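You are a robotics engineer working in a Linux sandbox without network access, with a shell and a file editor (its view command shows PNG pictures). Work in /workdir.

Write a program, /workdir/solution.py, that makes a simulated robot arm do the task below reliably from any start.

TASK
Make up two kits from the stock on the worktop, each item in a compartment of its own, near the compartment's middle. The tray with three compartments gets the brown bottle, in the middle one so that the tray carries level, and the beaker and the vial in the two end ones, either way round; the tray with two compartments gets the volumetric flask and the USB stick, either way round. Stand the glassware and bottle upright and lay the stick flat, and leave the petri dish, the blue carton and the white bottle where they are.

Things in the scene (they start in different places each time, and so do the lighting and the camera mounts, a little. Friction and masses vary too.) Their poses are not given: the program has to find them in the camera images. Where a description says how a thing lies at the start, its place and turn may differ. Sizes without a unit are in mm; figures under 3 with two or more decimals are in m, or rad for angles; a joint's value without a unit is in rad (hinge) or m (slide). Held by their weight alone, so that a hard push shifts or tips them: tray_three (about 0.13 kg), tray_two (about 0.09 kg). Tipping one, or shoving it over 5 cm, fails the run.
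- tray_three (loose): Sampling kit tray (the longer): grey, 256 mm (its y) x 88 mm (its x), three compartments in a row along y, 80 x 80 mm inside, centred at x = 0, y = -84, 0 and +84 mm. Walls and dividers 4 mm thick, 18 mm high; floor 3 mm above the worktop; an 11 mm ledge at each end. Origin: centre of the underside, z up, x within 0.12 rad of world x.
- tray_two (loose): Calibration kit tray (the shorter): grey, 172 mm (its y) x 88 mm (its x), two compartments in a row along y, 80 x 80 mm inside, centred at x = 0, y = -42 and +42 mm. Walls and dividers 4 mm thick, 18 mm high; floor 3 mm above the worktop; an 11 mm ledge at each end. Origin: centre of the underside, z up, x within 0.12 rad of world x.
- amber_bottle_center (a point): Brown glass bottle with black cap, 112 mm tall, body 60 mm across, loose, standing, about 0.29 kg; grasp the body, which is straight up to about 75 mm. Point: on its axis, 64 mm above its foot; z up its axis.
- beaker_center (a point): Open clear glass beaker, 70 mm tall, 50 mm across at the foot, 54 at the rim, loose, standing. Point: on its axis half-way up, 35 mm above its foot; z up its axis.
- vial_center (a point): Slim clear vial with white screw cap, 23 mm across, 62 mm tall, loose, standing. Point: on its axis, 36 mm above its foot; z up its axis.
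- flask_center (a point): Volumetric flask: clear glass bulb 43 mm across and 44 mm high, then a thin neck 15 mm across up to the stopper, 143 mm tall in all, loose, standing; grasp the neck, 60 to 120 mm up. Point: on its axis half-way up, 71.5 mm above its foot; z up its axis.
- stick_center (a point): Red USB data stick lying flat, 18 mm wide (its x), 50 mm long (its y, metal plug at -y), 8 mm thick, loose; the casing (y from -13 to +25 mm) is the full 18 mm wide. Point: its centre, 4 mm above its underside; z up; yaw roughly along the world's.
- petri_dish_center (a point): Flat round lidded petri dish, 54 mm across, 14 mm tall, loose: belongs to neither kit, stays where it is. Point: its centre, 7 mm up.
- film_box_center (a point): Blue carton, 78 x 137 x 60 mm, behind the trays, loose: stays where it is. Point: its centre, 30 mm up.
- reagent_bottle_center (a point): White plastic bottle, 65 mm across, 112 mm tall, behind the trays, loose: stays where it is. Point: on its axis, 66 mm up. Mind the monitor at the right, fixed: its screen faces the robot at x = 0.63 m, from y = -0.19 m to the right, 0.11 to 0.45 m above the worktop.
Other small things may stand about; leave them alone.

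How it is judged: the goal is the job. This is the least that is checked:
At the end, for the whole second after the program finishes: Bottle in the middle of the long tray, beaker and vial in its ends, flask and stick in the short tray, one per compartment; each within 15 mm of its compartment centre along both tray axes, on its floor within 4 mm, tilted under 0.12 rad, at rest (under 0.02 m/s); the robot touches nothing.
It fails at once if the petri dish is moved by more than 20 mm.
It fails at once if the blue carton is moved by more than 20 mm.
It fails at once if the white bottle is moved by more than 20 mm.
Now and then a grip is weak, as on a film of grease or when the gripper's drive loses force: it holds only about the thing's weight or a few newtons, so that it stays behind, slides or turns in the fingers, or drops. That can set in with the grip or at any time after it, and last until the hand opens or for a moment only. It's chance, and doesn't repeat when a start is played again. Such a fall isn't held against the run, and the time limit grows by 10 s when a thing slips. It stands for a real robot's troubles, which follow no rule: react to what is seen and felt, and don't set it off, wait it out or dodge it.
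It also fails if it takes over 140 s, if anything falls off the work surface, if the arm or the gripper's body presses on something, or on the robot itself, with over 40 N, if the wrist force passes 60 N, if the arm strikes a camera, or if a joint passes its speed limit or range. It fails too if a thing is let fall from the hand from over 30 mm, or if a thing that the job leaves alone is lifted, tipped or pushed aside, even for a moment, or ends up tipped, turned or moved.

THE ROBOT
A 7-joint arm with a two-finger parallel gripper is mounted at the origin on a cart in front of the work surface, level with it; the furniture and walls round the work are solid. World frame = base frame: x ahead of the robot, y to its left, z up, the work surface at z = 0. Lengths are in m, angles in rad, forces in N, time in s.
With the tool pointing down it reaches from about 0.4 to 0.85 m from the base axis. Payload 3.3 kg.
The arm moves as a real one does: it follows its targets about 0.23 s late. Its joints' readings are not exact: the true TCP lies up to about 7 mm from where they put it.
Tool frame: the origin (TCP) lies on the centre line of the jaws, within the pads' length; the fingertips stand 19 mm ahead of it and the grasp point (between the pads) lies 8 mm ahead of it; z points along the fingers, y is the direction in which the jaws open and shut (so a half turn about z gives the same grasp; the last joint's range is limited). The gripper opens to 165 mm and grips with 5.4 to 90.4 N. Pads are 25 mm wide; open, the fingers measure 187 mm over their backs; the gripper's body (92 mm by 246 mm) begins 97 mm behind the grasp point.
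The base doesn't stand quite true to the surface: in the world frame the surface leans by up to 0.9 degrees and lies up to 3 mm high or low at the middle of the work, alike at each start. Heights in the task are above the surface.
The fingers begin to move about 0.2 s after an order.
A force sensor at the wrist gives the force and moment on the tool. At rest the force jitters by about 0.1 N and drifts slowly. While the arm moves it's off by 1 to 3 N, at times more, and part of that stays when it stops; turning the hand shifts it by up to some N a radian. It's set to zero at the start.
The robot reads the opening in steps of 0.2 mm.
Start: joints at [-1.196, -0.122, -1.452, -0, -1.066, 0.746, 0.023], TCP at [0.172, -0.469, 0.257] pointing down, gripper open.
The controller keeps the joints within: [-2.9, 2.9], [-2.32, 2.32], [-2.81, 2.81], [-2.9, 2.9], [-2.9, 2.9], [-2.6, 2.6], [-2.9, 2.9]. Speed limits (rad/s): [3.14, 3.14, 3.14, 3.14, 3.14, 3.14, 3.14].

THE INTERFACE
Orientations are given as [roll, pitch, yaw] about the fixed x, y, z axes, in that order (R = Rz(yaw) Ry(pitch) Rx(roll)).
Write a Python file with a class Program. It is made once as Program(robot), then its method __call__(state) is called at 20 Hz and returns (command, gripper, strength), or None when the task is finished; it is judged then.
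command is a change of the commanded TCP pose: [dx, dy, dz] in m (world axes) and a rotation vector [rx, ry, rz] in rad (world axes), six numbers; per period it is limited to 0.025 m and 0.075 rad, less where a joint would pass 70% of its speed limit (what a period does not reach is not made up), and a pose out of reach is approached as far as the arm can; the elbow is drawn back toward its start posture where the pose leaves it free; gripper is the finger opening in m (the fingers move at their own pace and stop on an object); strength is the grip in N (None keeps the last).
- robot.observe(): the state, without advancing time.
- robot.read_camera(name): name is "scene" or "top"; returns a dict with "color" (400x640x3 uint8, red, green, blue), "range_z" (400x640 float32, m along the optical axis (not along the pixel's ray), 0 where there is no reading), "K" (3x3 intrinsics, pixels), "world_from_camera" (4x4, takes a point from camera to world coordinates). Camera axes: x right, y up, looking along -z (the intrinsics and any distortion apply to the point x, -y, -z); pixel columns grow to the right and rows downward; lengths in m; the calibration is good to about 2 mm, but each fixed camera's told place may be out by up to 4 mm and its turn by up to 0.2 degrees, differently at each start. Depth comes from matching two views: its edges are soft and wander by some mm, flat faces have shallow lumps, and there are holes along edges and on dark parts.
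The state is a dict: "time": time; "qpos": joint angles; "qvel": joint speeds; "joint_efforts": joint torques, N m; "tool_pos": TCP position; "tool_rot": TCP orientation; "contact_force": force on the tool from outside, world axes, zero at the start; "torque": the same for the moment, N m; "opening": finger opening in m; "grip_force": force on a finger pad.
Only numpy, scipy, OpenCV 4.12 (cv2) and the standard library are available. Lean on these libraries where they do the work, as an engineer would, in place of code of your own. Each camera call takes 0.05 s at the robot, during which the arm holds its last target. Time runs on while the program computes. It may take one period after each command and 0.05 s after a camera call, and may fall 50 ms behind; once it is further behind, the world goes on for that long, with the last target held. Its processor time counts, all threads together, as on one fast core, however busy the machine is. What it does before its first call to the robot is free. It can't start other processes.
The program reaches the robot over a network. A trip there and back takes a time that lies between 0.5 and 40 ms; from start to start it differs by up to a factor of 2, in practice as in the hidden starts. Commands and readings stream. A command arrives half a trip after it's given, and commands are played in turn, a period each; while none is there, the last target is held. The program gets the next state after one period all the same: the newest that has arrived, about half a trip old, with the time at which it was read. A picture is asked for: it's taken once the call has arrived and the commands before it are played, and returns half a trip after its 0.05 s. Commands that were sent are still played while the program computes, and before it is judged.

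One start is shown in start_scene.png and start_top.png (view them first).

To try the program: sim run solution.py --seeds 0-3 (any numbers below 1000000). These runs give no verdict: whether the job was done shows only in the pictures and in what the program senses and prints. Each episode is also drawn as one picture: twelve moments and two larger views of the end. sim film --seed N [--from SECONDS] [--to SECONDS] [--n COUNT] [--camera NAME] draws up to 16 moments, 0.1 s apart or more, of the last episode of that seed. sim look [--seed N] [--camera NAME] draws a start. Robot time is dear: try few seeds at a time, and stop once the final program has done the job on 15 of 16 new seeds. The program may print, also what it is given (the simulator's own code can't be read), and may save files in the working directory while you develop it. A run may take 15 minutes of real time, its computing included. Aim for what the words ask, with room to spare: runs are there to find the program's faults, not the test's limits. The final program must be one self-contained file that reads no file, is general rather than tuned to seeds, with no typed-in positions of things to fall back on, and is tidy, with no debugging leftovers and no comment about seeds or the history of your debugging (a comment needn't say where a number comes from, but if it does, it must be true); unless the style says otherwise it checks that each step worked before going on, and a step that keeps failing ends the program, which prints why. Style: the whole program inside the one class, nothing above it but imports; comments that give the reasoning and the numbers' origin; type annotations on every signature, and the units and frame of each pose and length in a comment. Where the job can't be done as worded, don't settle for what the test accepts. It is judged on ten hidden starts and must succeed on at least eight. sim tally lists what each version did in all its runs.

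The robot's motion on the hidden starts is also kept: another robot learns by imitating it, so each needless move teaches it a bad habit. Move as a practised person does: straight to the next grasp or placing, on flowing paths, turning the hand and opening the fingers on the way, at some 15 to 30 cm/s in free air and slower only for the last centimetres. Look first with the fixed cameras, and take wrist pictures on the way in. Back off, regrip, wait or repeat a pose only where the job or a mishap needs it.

View /workdir/start_scene.png

View /workdir/start_top.png

```bash
cd /workdir; ls -la; sim --help; sim run --help; sim look --help; sim film --help; nproc; python3 -V; python3 -c "import matplotlib"
```

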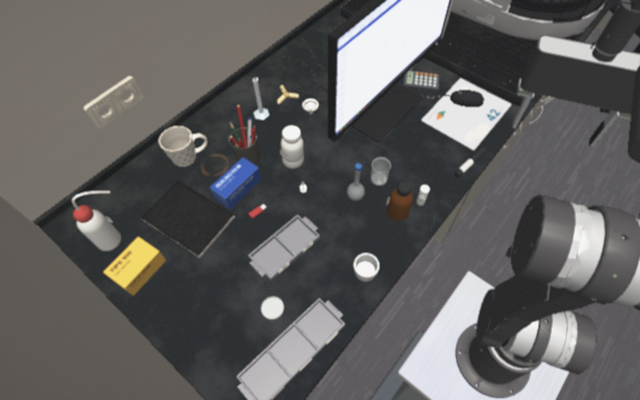

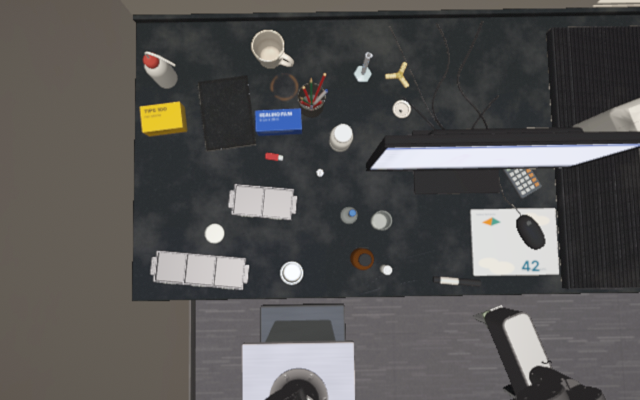

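```text
total 624
drwxr-xr-x  3 agent agent   4096 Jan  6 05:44 .
drwxr-xr-x 23 root  root    4096 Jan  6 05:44 ..
drwxr-xr-x  2 agent agent   4096 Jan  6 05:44 pics
-rw-r--r--  1 agent agent 347348 Jan  1  1970 start_scene.png
-rw-r--r--  1 agent agent 278121 Jan  1  1970 start_top.png
usage: sim [-h] {run,look,film,tally} ...

positional arguments:
  {run,look,film,tally}

options:
  -h, --help            show this help message and exit
usage: sim run [-h] [--seeds SEEDS] [--film] program

positional arguments:
  program

options:
  -h, --help     show this help message and exit
  --seeds SEEDS
  --film
usage: sim look [-h] [--seed SEED] [--camera CAMERA]

options:
  -h, --help       show this help message and exit
  --seed SEED
  --camera CAMERA
usage: sim film [-h] [--seed SEED] [--from START] [--to STOP] [--n N]
                [--camera CAMERA]

options:
  -h, --help       show this help message and exit
  --seed SEED
  --from START
  --to STOP
  --n N
  --camera CAMERA
4
Python 3.13.15
Traceback (most recent call last):
  File "<string>", line 1, in <module>
    import matplotlib
ModuleNotFoundError: No module named 'matplotlib'
```

```bash
cd /workdir; mkdir -p data; cat > cap.py <<'E'
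import numpy as np, pickle, os, time
class Program:
    def __init__(s, robot):
        s.r=robot
    def __call__(s, st):
        d={'st':st,'top':[],'scene':[]}
        for i in range(6):
            for c in ('top','scene'):
                d[c].append(s.r.read_camera(c))
        n=int(abs(d['top'][0]['world_from_camera'][0,3])*1e9)%100000
        pickle.dump(d,open(f'data/c{n}.pkl','wb'))
        print('file',n,st, s.r.observe()['time'])
        for c in ('top','scene'): print({k:v for k,v in d[c][0].items() if k not in('color','range_z')})
        return None
E
time sim run cap.py --seeds 0-3; ls data pics; sim tally
```

```text
seed 0: ran (2.25 s)
  peaks (forces smoothed over 0.04 s; joint_speed as a share of its limit): {'wrist_N': 0.14, 'joint_speed': 0.0}
  printed:
    file 96723 {'time': 0.0, 'qpos': array([-1.19404803, -0.12011232, -1.4544909 ,  0.0017419 , -1.06716919,
            0.74382102,  0.02215722]), 'qvel': array([-2.63469028e-03, -1.12400849e-04, -2.43906829e-03, -3.82684569e-05,
            1.26211618e-03,  3.91839936e-03,  2.28740758e-04]), 'joint_efforts': array([ -0.23886829, -22.82648942,  26.58910968,  -1.21992067,
             2.4308651 ,   0.149404  ,   0.02683002]), 'tool_pos': array([ 0.17362405, -0.46819021,  0.25485771]), 'tool_rot': array([ 3.13998326, -0.00381238,  1.92580166]), 'contact_force': array([0., 0., 0.]), 'torque': array([-0.00409371, -0.00264797, -0.0061576 ]), 'grip_force': 0.0, 'opening': 0.16516799999999998} 0.9417
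    {'K': array([[482.60390413,   0.        , 311.27506921],
           [  0.        , 482.60390413, 196.86122512],
           [  0.        ,   0.        ,   1.        ]]), 'world_from_camera': array([[ 0.00406027,  0.99558919, -0.09373191,  0.43889672],
           [-0.9999801 ,  0.00449484,  0.00442562, -0.03878308],
           [ 0.00482741,  0.09371208,  0.99558764,  1.37800361],
           [ 0.        ,  0.        ,  0.        ,  1.        ]])}
    {'K': array([[428.60408063,   0.        , 326.30855639],
           [  0.        , 428.60408063, 195.97522849],
           [  0.        ,   0.        ,   1.        ]]), 'world_from_camera': array([[-0.78253437,  0.51980816, -0.34269439,  0.15008052],
           [-0.62224202, -0.67180004,  0.4018701 ,  0.37270625],
           [-0.02132675,  0.52771601,  0.8491531 ,  1.01062189],
           [ 0.        ,  0.        ,  0.        ,  1.        ]])}
seed 1: ran (2.13 s)
  peaks (forces smoothed over 0.04 s; joint_speed as a share of its limit): {'wrist_N': 0.14, 'joint_speed': 0.0}
  printed:
    file 80223 {'time': 0.0, 'qpos': array([-1.19403942, -0.12010444, -1.45450289,  0.00173334, -1.06716676,
            0.74384377,  0.02214022]), 'qvel': array([-0.0022544 ,  0.00085341,  0.00252261,  0.00221154,  0.00158856,
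            0.00194437,  0.00097381]), 'joint_efforts': array([-2.34989856e-01, -2.27976302e+01,  2.66029834e+01, -1.18556694e+00,
            2.45657257e+00,  1.60487979e-01,  2.63781602e-02]), 'tool_pos': array([ 0.1736203 , -0.46817989,  0.25484768]), 'tool_rot': array([ 3.1399924 , -0.00385236,  1.92582526]), 'contact_force': array([0., 0., 0.]), 'torque': array([ 0.00607638, -0.01390247,  0.00411319]), 'grip_force': 0.0, 'opening': 0.16516799999999998} 0.8167
    {'K': array([[482.60390413,   0.        , 311.27506921],
           [  0.        , 482.60390413, 196.86122512],
           [  0.        ,   0.        ,   1.        ]]), 'world_from_camera': array([[-0.01946021,  0.9974258 , -0.06901497,  0.44118022],
           [-0.99976547, -0.01875684,  0.01082495, -0.05023715],
           [ 0.00950258,  0.06920944,  0.99755689,  1.37516852],
           [ 0.        ,  0.        ,  0.        ,  1.        ]])}
    {'K': array([[428.60408063,   0.        , 326.30855639],
           [  0.        , 428.60408063, 195.97522849],
           [  0.        ,   0.        ,   1.        ]]), 'world_from_camera': array([[-0.74017085,  0.56560703, -0.36364242,  0.1653317 ],
           [-0.67234119, -0.63074424,  0.38745196,  0.39052069],
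           [-0.01021981,  0.53127243,  0.8471394 ,  1.01533335],
           [ 0.        ,  0.        ,  0.        ,  1.        ]])}
seed 2: ran (2.13 s)
  peaks (forces smoothed over 0.04 s; joint_speed as a share of its limit): {'wrist_N': 0.14, 'joint_speed': 0.0}
  printed:
    file 86426 {'time': 0.0, 'qpos': array([-1.19402785, -0.12010414, -1.45449736,  0.0017411 , -1.06717612,
            0.74385067,  0.02214595]), 'qvel': array([ 0.0015871 ,  0.00189103,  0.00127324, -0.00193421,  0.00126752,
            0.00061741,  0.00016991]), 'joint_efforts': array([-2.39388927e-01, -2.28241197e+01,  2.65598509e+01, -1.22023546e+00,
            2.43877141e+00,  1.51362636e-01, -4.38583934e-03]), 'tool_pos': array([ 0.17362732, -0.46817211,  0.25484955]), 'tool_rot': array([ 3.13998513, -0.00386355,  1.92583298]), 'contact_force': array([0., 0., 0.]), 'torque': array([ 0.00153031,  0.00798375, -0.00434825]), 'grip_force': 0.0, 'opening': 0.16516799999999998} 0.8167
    {'K': array([[482.60390413,   0.        , 311.27506921],
           [  0.        , 482.60390413, 196.86122512],
           [  0.        ,   0.        ,   1.        ]]), 'world_from_camera': array([[-2.90288818e-02,  9.95524610e-01, -8.99337251e-02,
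             4.25386426e-01],
           [-9.99576504e-01, -2.90941627e-02,  5.85244407e-04,
            -5.67264075e-02],
           [-2.03392123e-03,  8.99126276e-02,  9.95947580e-01,
             1.40163838e+00],
           [ 0.00000000e+00,  0.00000000e+00,  0.00000000e+00,
             1.00000000e+00]])}
    {'K': array([[428.60408063,   0.        , 326.30855639],
           [  0.        , 428.60408063, 195.97522849],
           [  0.        ,   0.        ,   1.        ]]), 'world_from_camera': array([[-0.75146664,  0.55709591, -0.35347142,  0.14593227],
           [-0.65973632, -0.63998841,  0.39390712,  0.37082616],
           [-0.00677357,  0.52920599,  0.84846634,  1.02115454],
           [ 0.        ,  0.        ,  0.        ,  1.        ]])}
seed 3: ran (2.13 s)
  peaks (forces smoothed over 0.04 s; joint_speed as a share of its limit): {'wrist_N': 0.14, 'joint_speed': 0.0}
  printed:
    file 23219 {'time': 0.0, 'qpos': array([-1.19403619, -0.12010569, -1.45450595,  0.00174012, -1.06715519,
            0.74383924,  0.02214866]), 'qvel': array([ 2.29605903e-04,  2.40429644e-03, -7.98489215e-04, -1.32870109e-03,
            7.57010832e-06, -1.61201544e-03, -1.69231063e-04]), 'joint_efforts': array([ -0.21008925, -22.81179579,  26.57491803,  -1.24659126,
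             2.43802112,   0.16811328,   0.03240121]), 'tool_pos': array([ 0.1736269 , -0.4681836 ,  0.25484755]), 'tool_rot': array([ 3.13998552, -0.00383822,  1.92582164]), 'contact_force': array([0., 0., 0.]), 'torque': array([-0.00404409, -0.00562202, -0.00859705]), 'grip_force': 0.0, 'opening': 0.16516799999999998} 0.825
    {'K': array([[482.60390413,   0.        , 311.27506921],
           [  0.        , 482.60390413, 196.86122512],
           [  0.        ,   0.        ,   1.        ]]), 'world_from_camera': array([[-1.25430697e-02,  9.96967147e-01, -7.68061191e-02,
             4.40923220e-01],
           [-9.99919946e-01, -1.26339184e-02, -6.97028385e-04,
            -5.72906067e-02],
           [-1.66527664e-03,  7.67912276e-02,  9.97045803e-01,
             1.39716136e+00],
           [ 0.00000000e+00,  0.00000000e+00,  0.00000000e+00,
             1.00000000e+00]])}
    {'K': array([[428.60408063,   0.        , 326.30855639],
           [  0.        , 428.60408063, 195.97522849],
           [  0.        ,   0.        ,   1.        ]]), 'world_from_camera': array([[-0.73328702,  0.58085796, -0.35340371,  0.15478559],
           [-0.67989693, -0.62222103,  0.38804786,  0.38206294],
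           [ 0.00550547,  0.52482856,  0.85119015,  1.02534487],
           [ 0.        ,  0.        ,  0.        ,  1.        ]])}
4 run
data:
c23219.pkl
c80223.pkl
c86426.pkl
c96723.pkl

pics:
version 1, cap.py: 4 runs, on seeds 0-3; peak wrist force 0 N, highest fall 0 mm, largest shift of a thing to be left alone 0 mm
The program as it stands hasn't run.

real	0m10.283s
user	0m0.030s
sys	0m0.004s
```

```bash
cd /workdir; mv data/c96723.pkl data/s0.pkl; mv data/c80223.pkl data/s1.pkl; mv data/c86426.pkl data/s2.pkl; mv data/c23219.pkl data/s3.pkl
cat > u.py <<'E'
import numpy as np, pickle, cv2
def load(i): return pickle.load(open(f'data/s{i}.pkl','rb'))
def cloud(f,z=None):
    z=f['range_z'] if z is None else z
    K=f['K'];T=f['world_from_camera']
    v,u=np.mgrid[:400,:640]
    p=np.stack([(u-K[0,2])/K[0,0]*z,-(v-K[1,2])/K[1,1]*z,-z],-1)
    return p@T[:3,:3].T+T[:3,3]
E
cat > v1.py <<'E'
from u import *
for cam,(x0,x1,y0,y1) in (('top',(120,440,100,310)),('scene',(190,470,120,400))):
  rows=[]
  for i in range(4):
    d=load(i);f=d[cam][0]
    P=cloud(f);h=np.clip((P[...,2]+.01)/.13*255,0,255).astype('u1')
    h=cv2.applyColorMap(h,cv2.COLORMAP_TURBO);h[f['range_z']==0]=0
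    rows.append(np.hstack([cv2.resize(a[y0:y1,x0:x1],None,fx=3,fy=3,interpolation=m) for a,m in ((f['color'][...,::-1],2),(h,0))]))
  cv2.imwrite(f'pics/{cam}a.png',np.vstack(rows[:2]));cv2.imwrite(f'pics/{cam}b.png',np.vstack(rows[2:]))
E
python3 v1.py
```

View /workdir/pics/topa.png

View /workdir/pics/topb.png

View /workdir/pics/scenea.png

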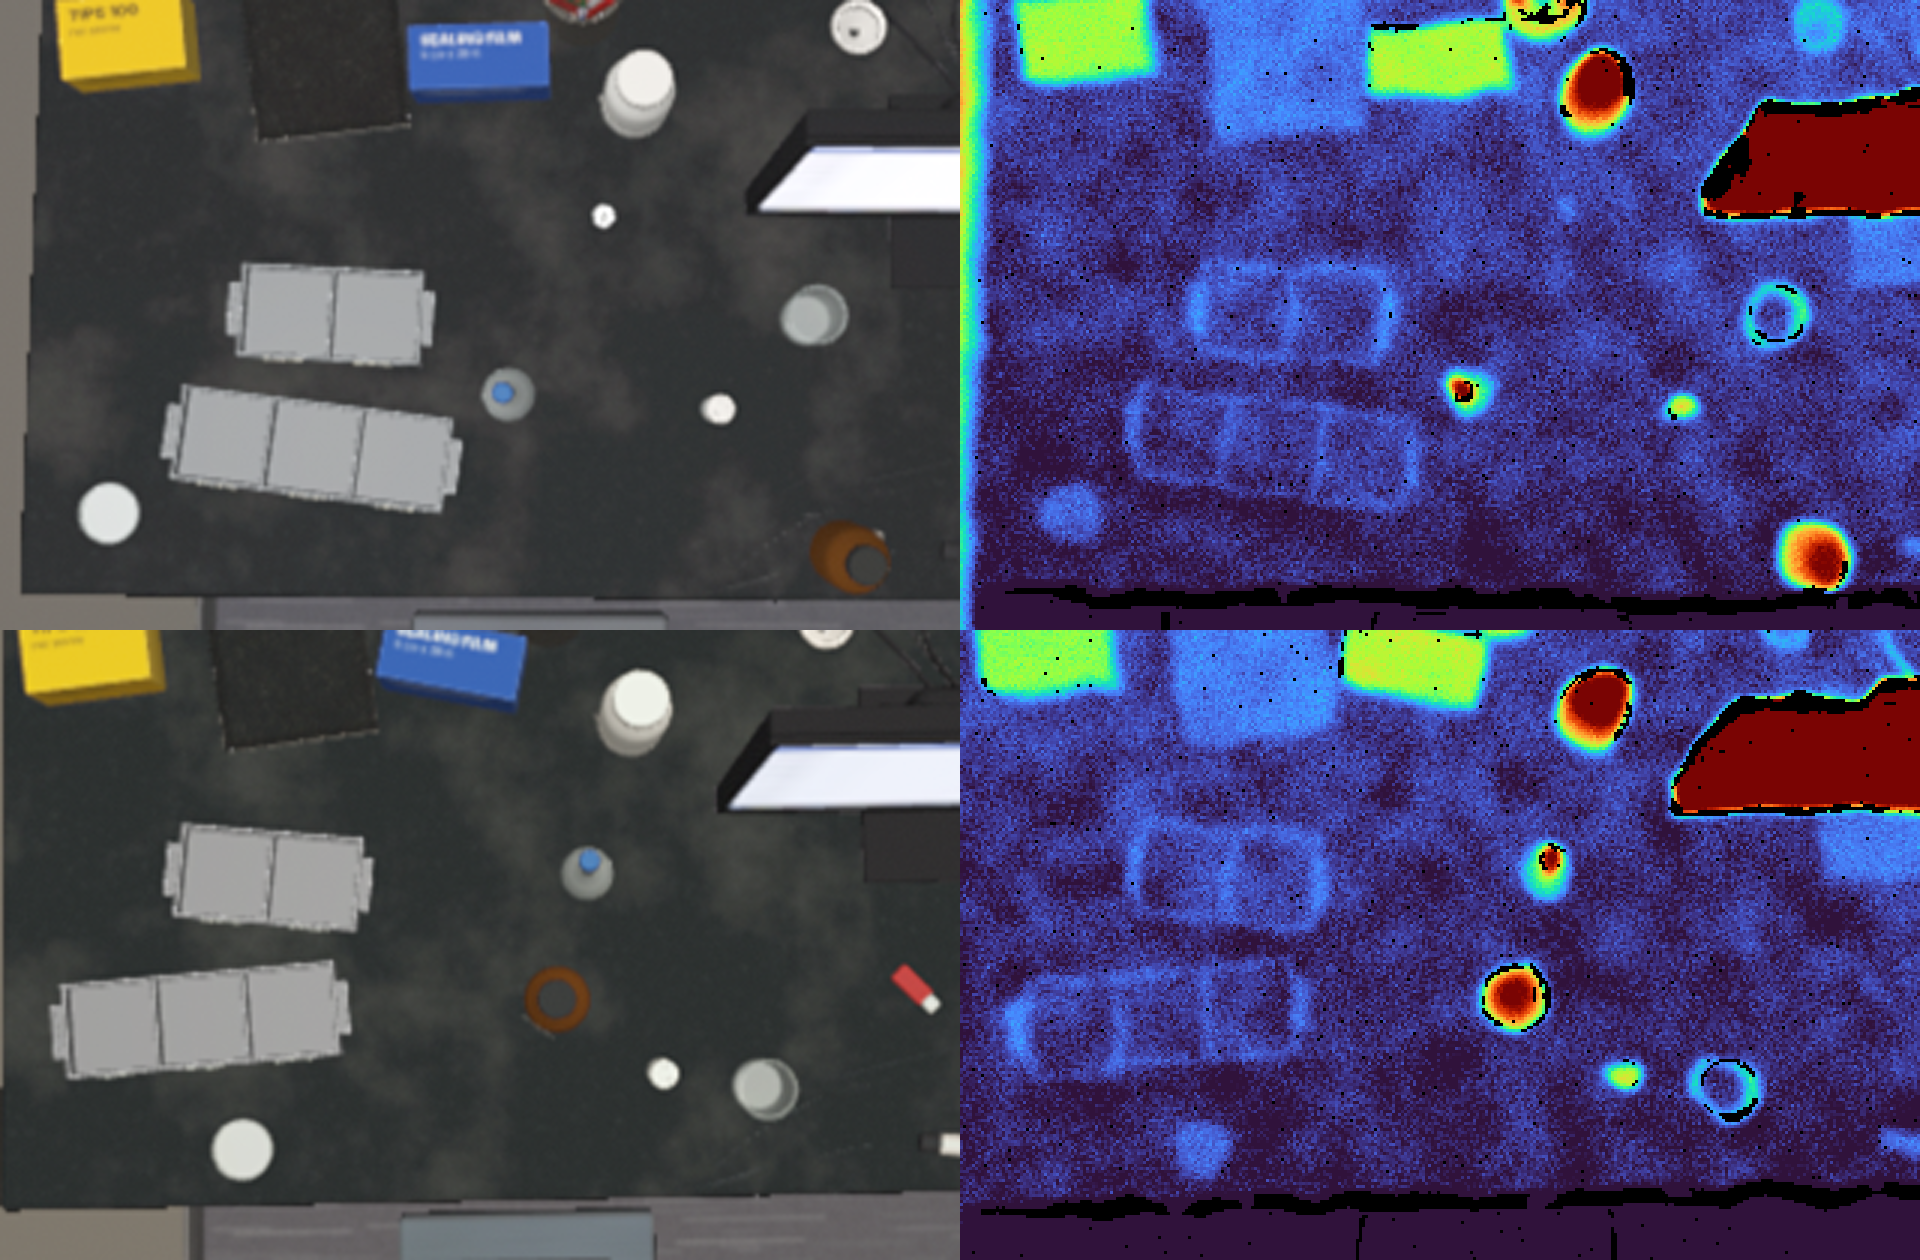

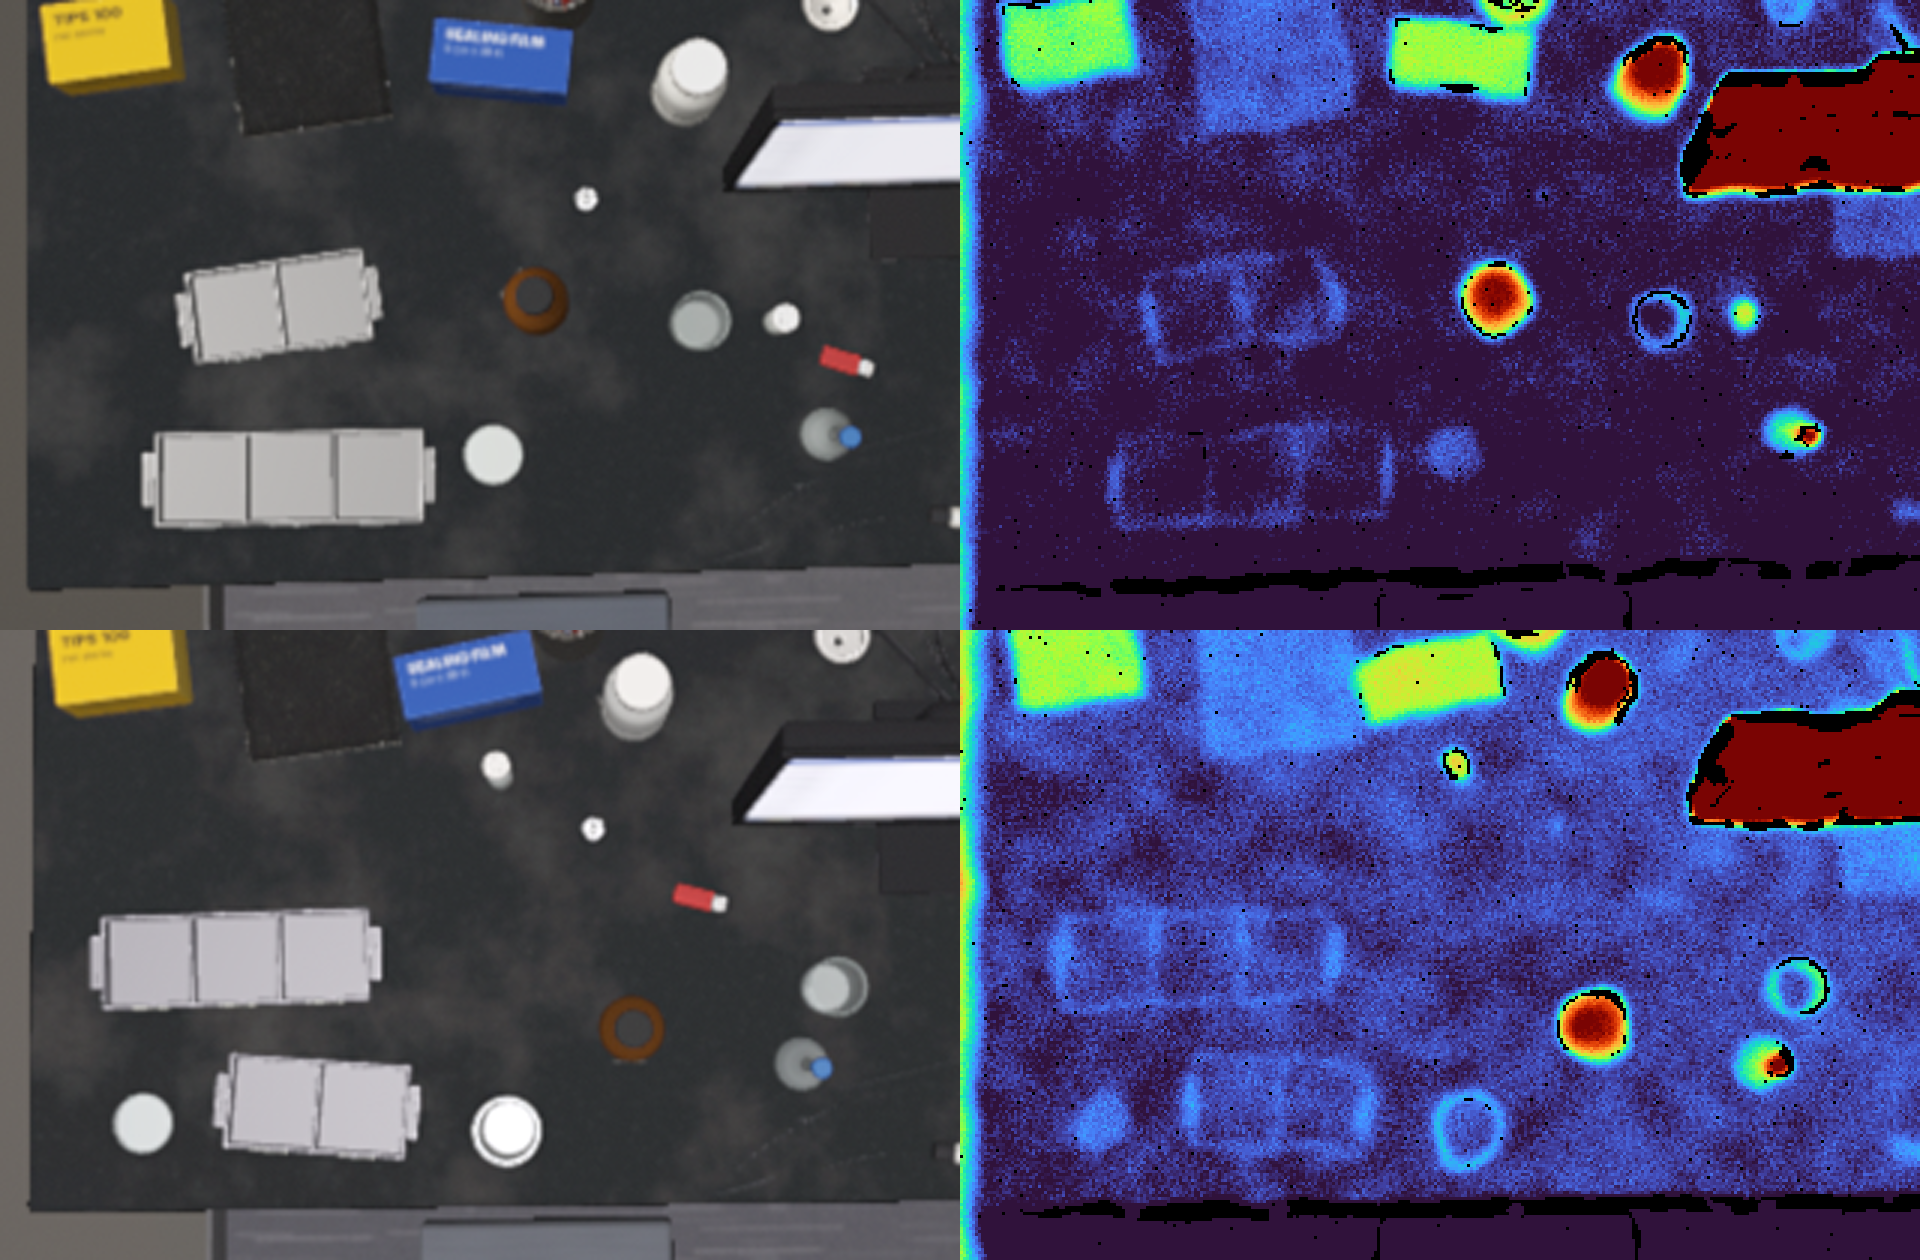

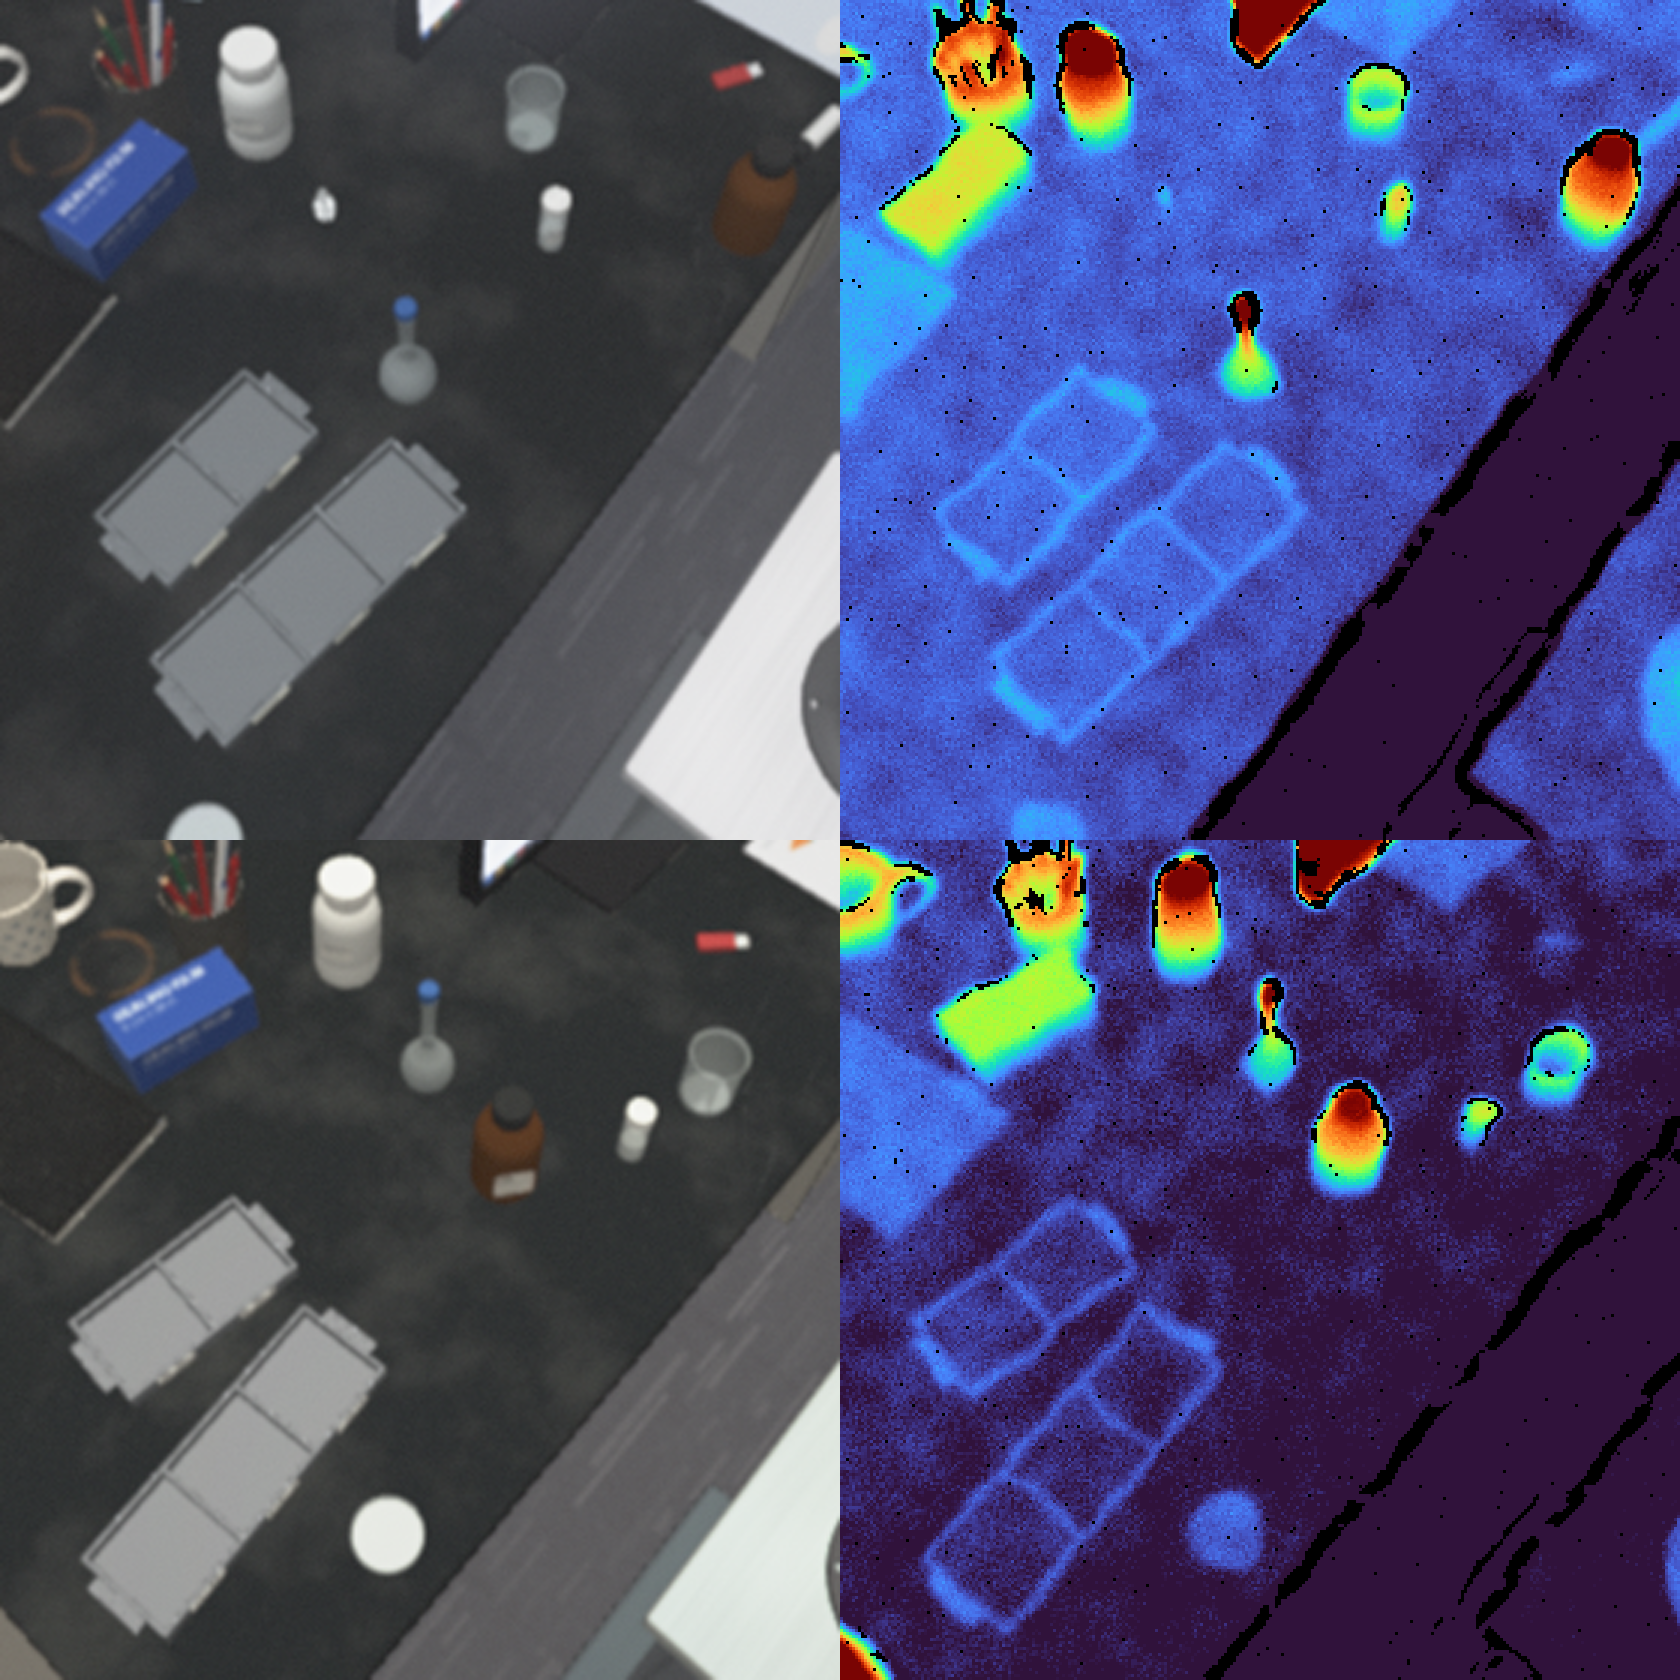

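```bash
cd /workdir; sim look --seed 4 --camera top; sim look --seed 4;  sim look --seed 4 --camera foo; ls . pics
```

```bash
cd /workdir; cat > v2.py <<'E'
from u import *
for i in range(4):
  d=load(i)
  for cam in ('top','scene'):
    Z=np.stack([f['range_z'] for f in d[cam]]); f=d[cam][0]
    P=cloud(f)
    m=(P[...,0]>.3)&(P[...,0]<.75)&(P[...,1]>-.4)&(P[...,1]<.42)&(abs(P[...,2])<.02)&(Z>0).all(0)
    p=P[m];A=np.c_[p[:,0]-.5,p[:,1],np.ones(len(p))];k=np.ones(len(p),bool)
    for _ in range(5):
        c=np.linalg.lstsq(A[k],p[k,2],rcond=None)[0];r=p[:,2]-A@c;k=abs(r)<2*r[k].std()
    C=np.stack([f['color'] for f in d[cam]]).astype(float)
    print(i,cam,c.round(4),r[abs(r)<.008].std().round(4),'temporal',Z[:,m].std(0).mean().round(4),C[:,m].std(0).mean().round(2), np.median(C[0][m],0))
E
python3 v2.py
```

```text
picture: /workdir/pics/look_1.png
picture: /workdir/pics/look_2.png
.:
cap.py
data
pics
start_scene.png
start_top.png
u.py
v1.py

pics:
look_1.png
look_2.png
scenea.png
sceneb.png
topa.png
topb.png
refused: cameras: scene, top
```

```text
0 top [ 0.0114 -0.0024 -0.0042] 0.0035 temporal 0.0028 0.51 [54. 55. 56.]
0 scene [0.0089 0.0016 0.0029] 0.0029 temporal 0.002 0.97 [53. 54. 56.]
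1 top [ 0.0121  0.0022 -0.0052] 0.0035 temporal 0.0028 0.53 [50. 53. 53.]
1 scene [ 0.0125  0.0005 -0.0079] 0.0029 temporal 0.0021 0.96 [53. 54. 54.]
2 top [ 0.012   0.0007 -0.0108] 0.0035 temporal 0.0029 0.53 [49. 50. 52.]
2 scene [ 0.0113  0.0011 -0.0044] 0.0029 temporal 0.0021 0.98 [51. 52. 54.]
3 top [ 0.0059 -0.0048 -0.0017] 0.0036 temporal 0.0029 0.51 [53. 53. 55.]
3 scene [ 0.0125 -0.004  -0.0066] 0.0029 temporal 0.0022 0.94 [54. 55. 57.]
```

```bash
cd /workdir; mkdir -p looks; for s in $(seq 4 27); do p=$(sim look --seed $s --camera top | awk '{print $2}'); mv $p looks/t$s.png; done
python3 - <<'E'
import cv2,numpy as np
I=[cv2.imread(f'looks/t{s}.png') for s in range(4,28)];print(I[0].shape)
I=[cv2.resize(i,(640,400))[80:320,110:500].copy() for i in I]
for s,i in enumerate(I): cv2.putText(i,str(s+4),(2,230),0,.6,(0,255,255),2)
cv2.imwrite('pics/sheet.png',cv2.resize(np.vstack([np.hstack(I[k:k+4]) for k in range(0,24,4)]),None,fx=1.25,fy=1.25))
E
```

View /workdir/pics/sheet.png

```text
(400, 640, 3)
```

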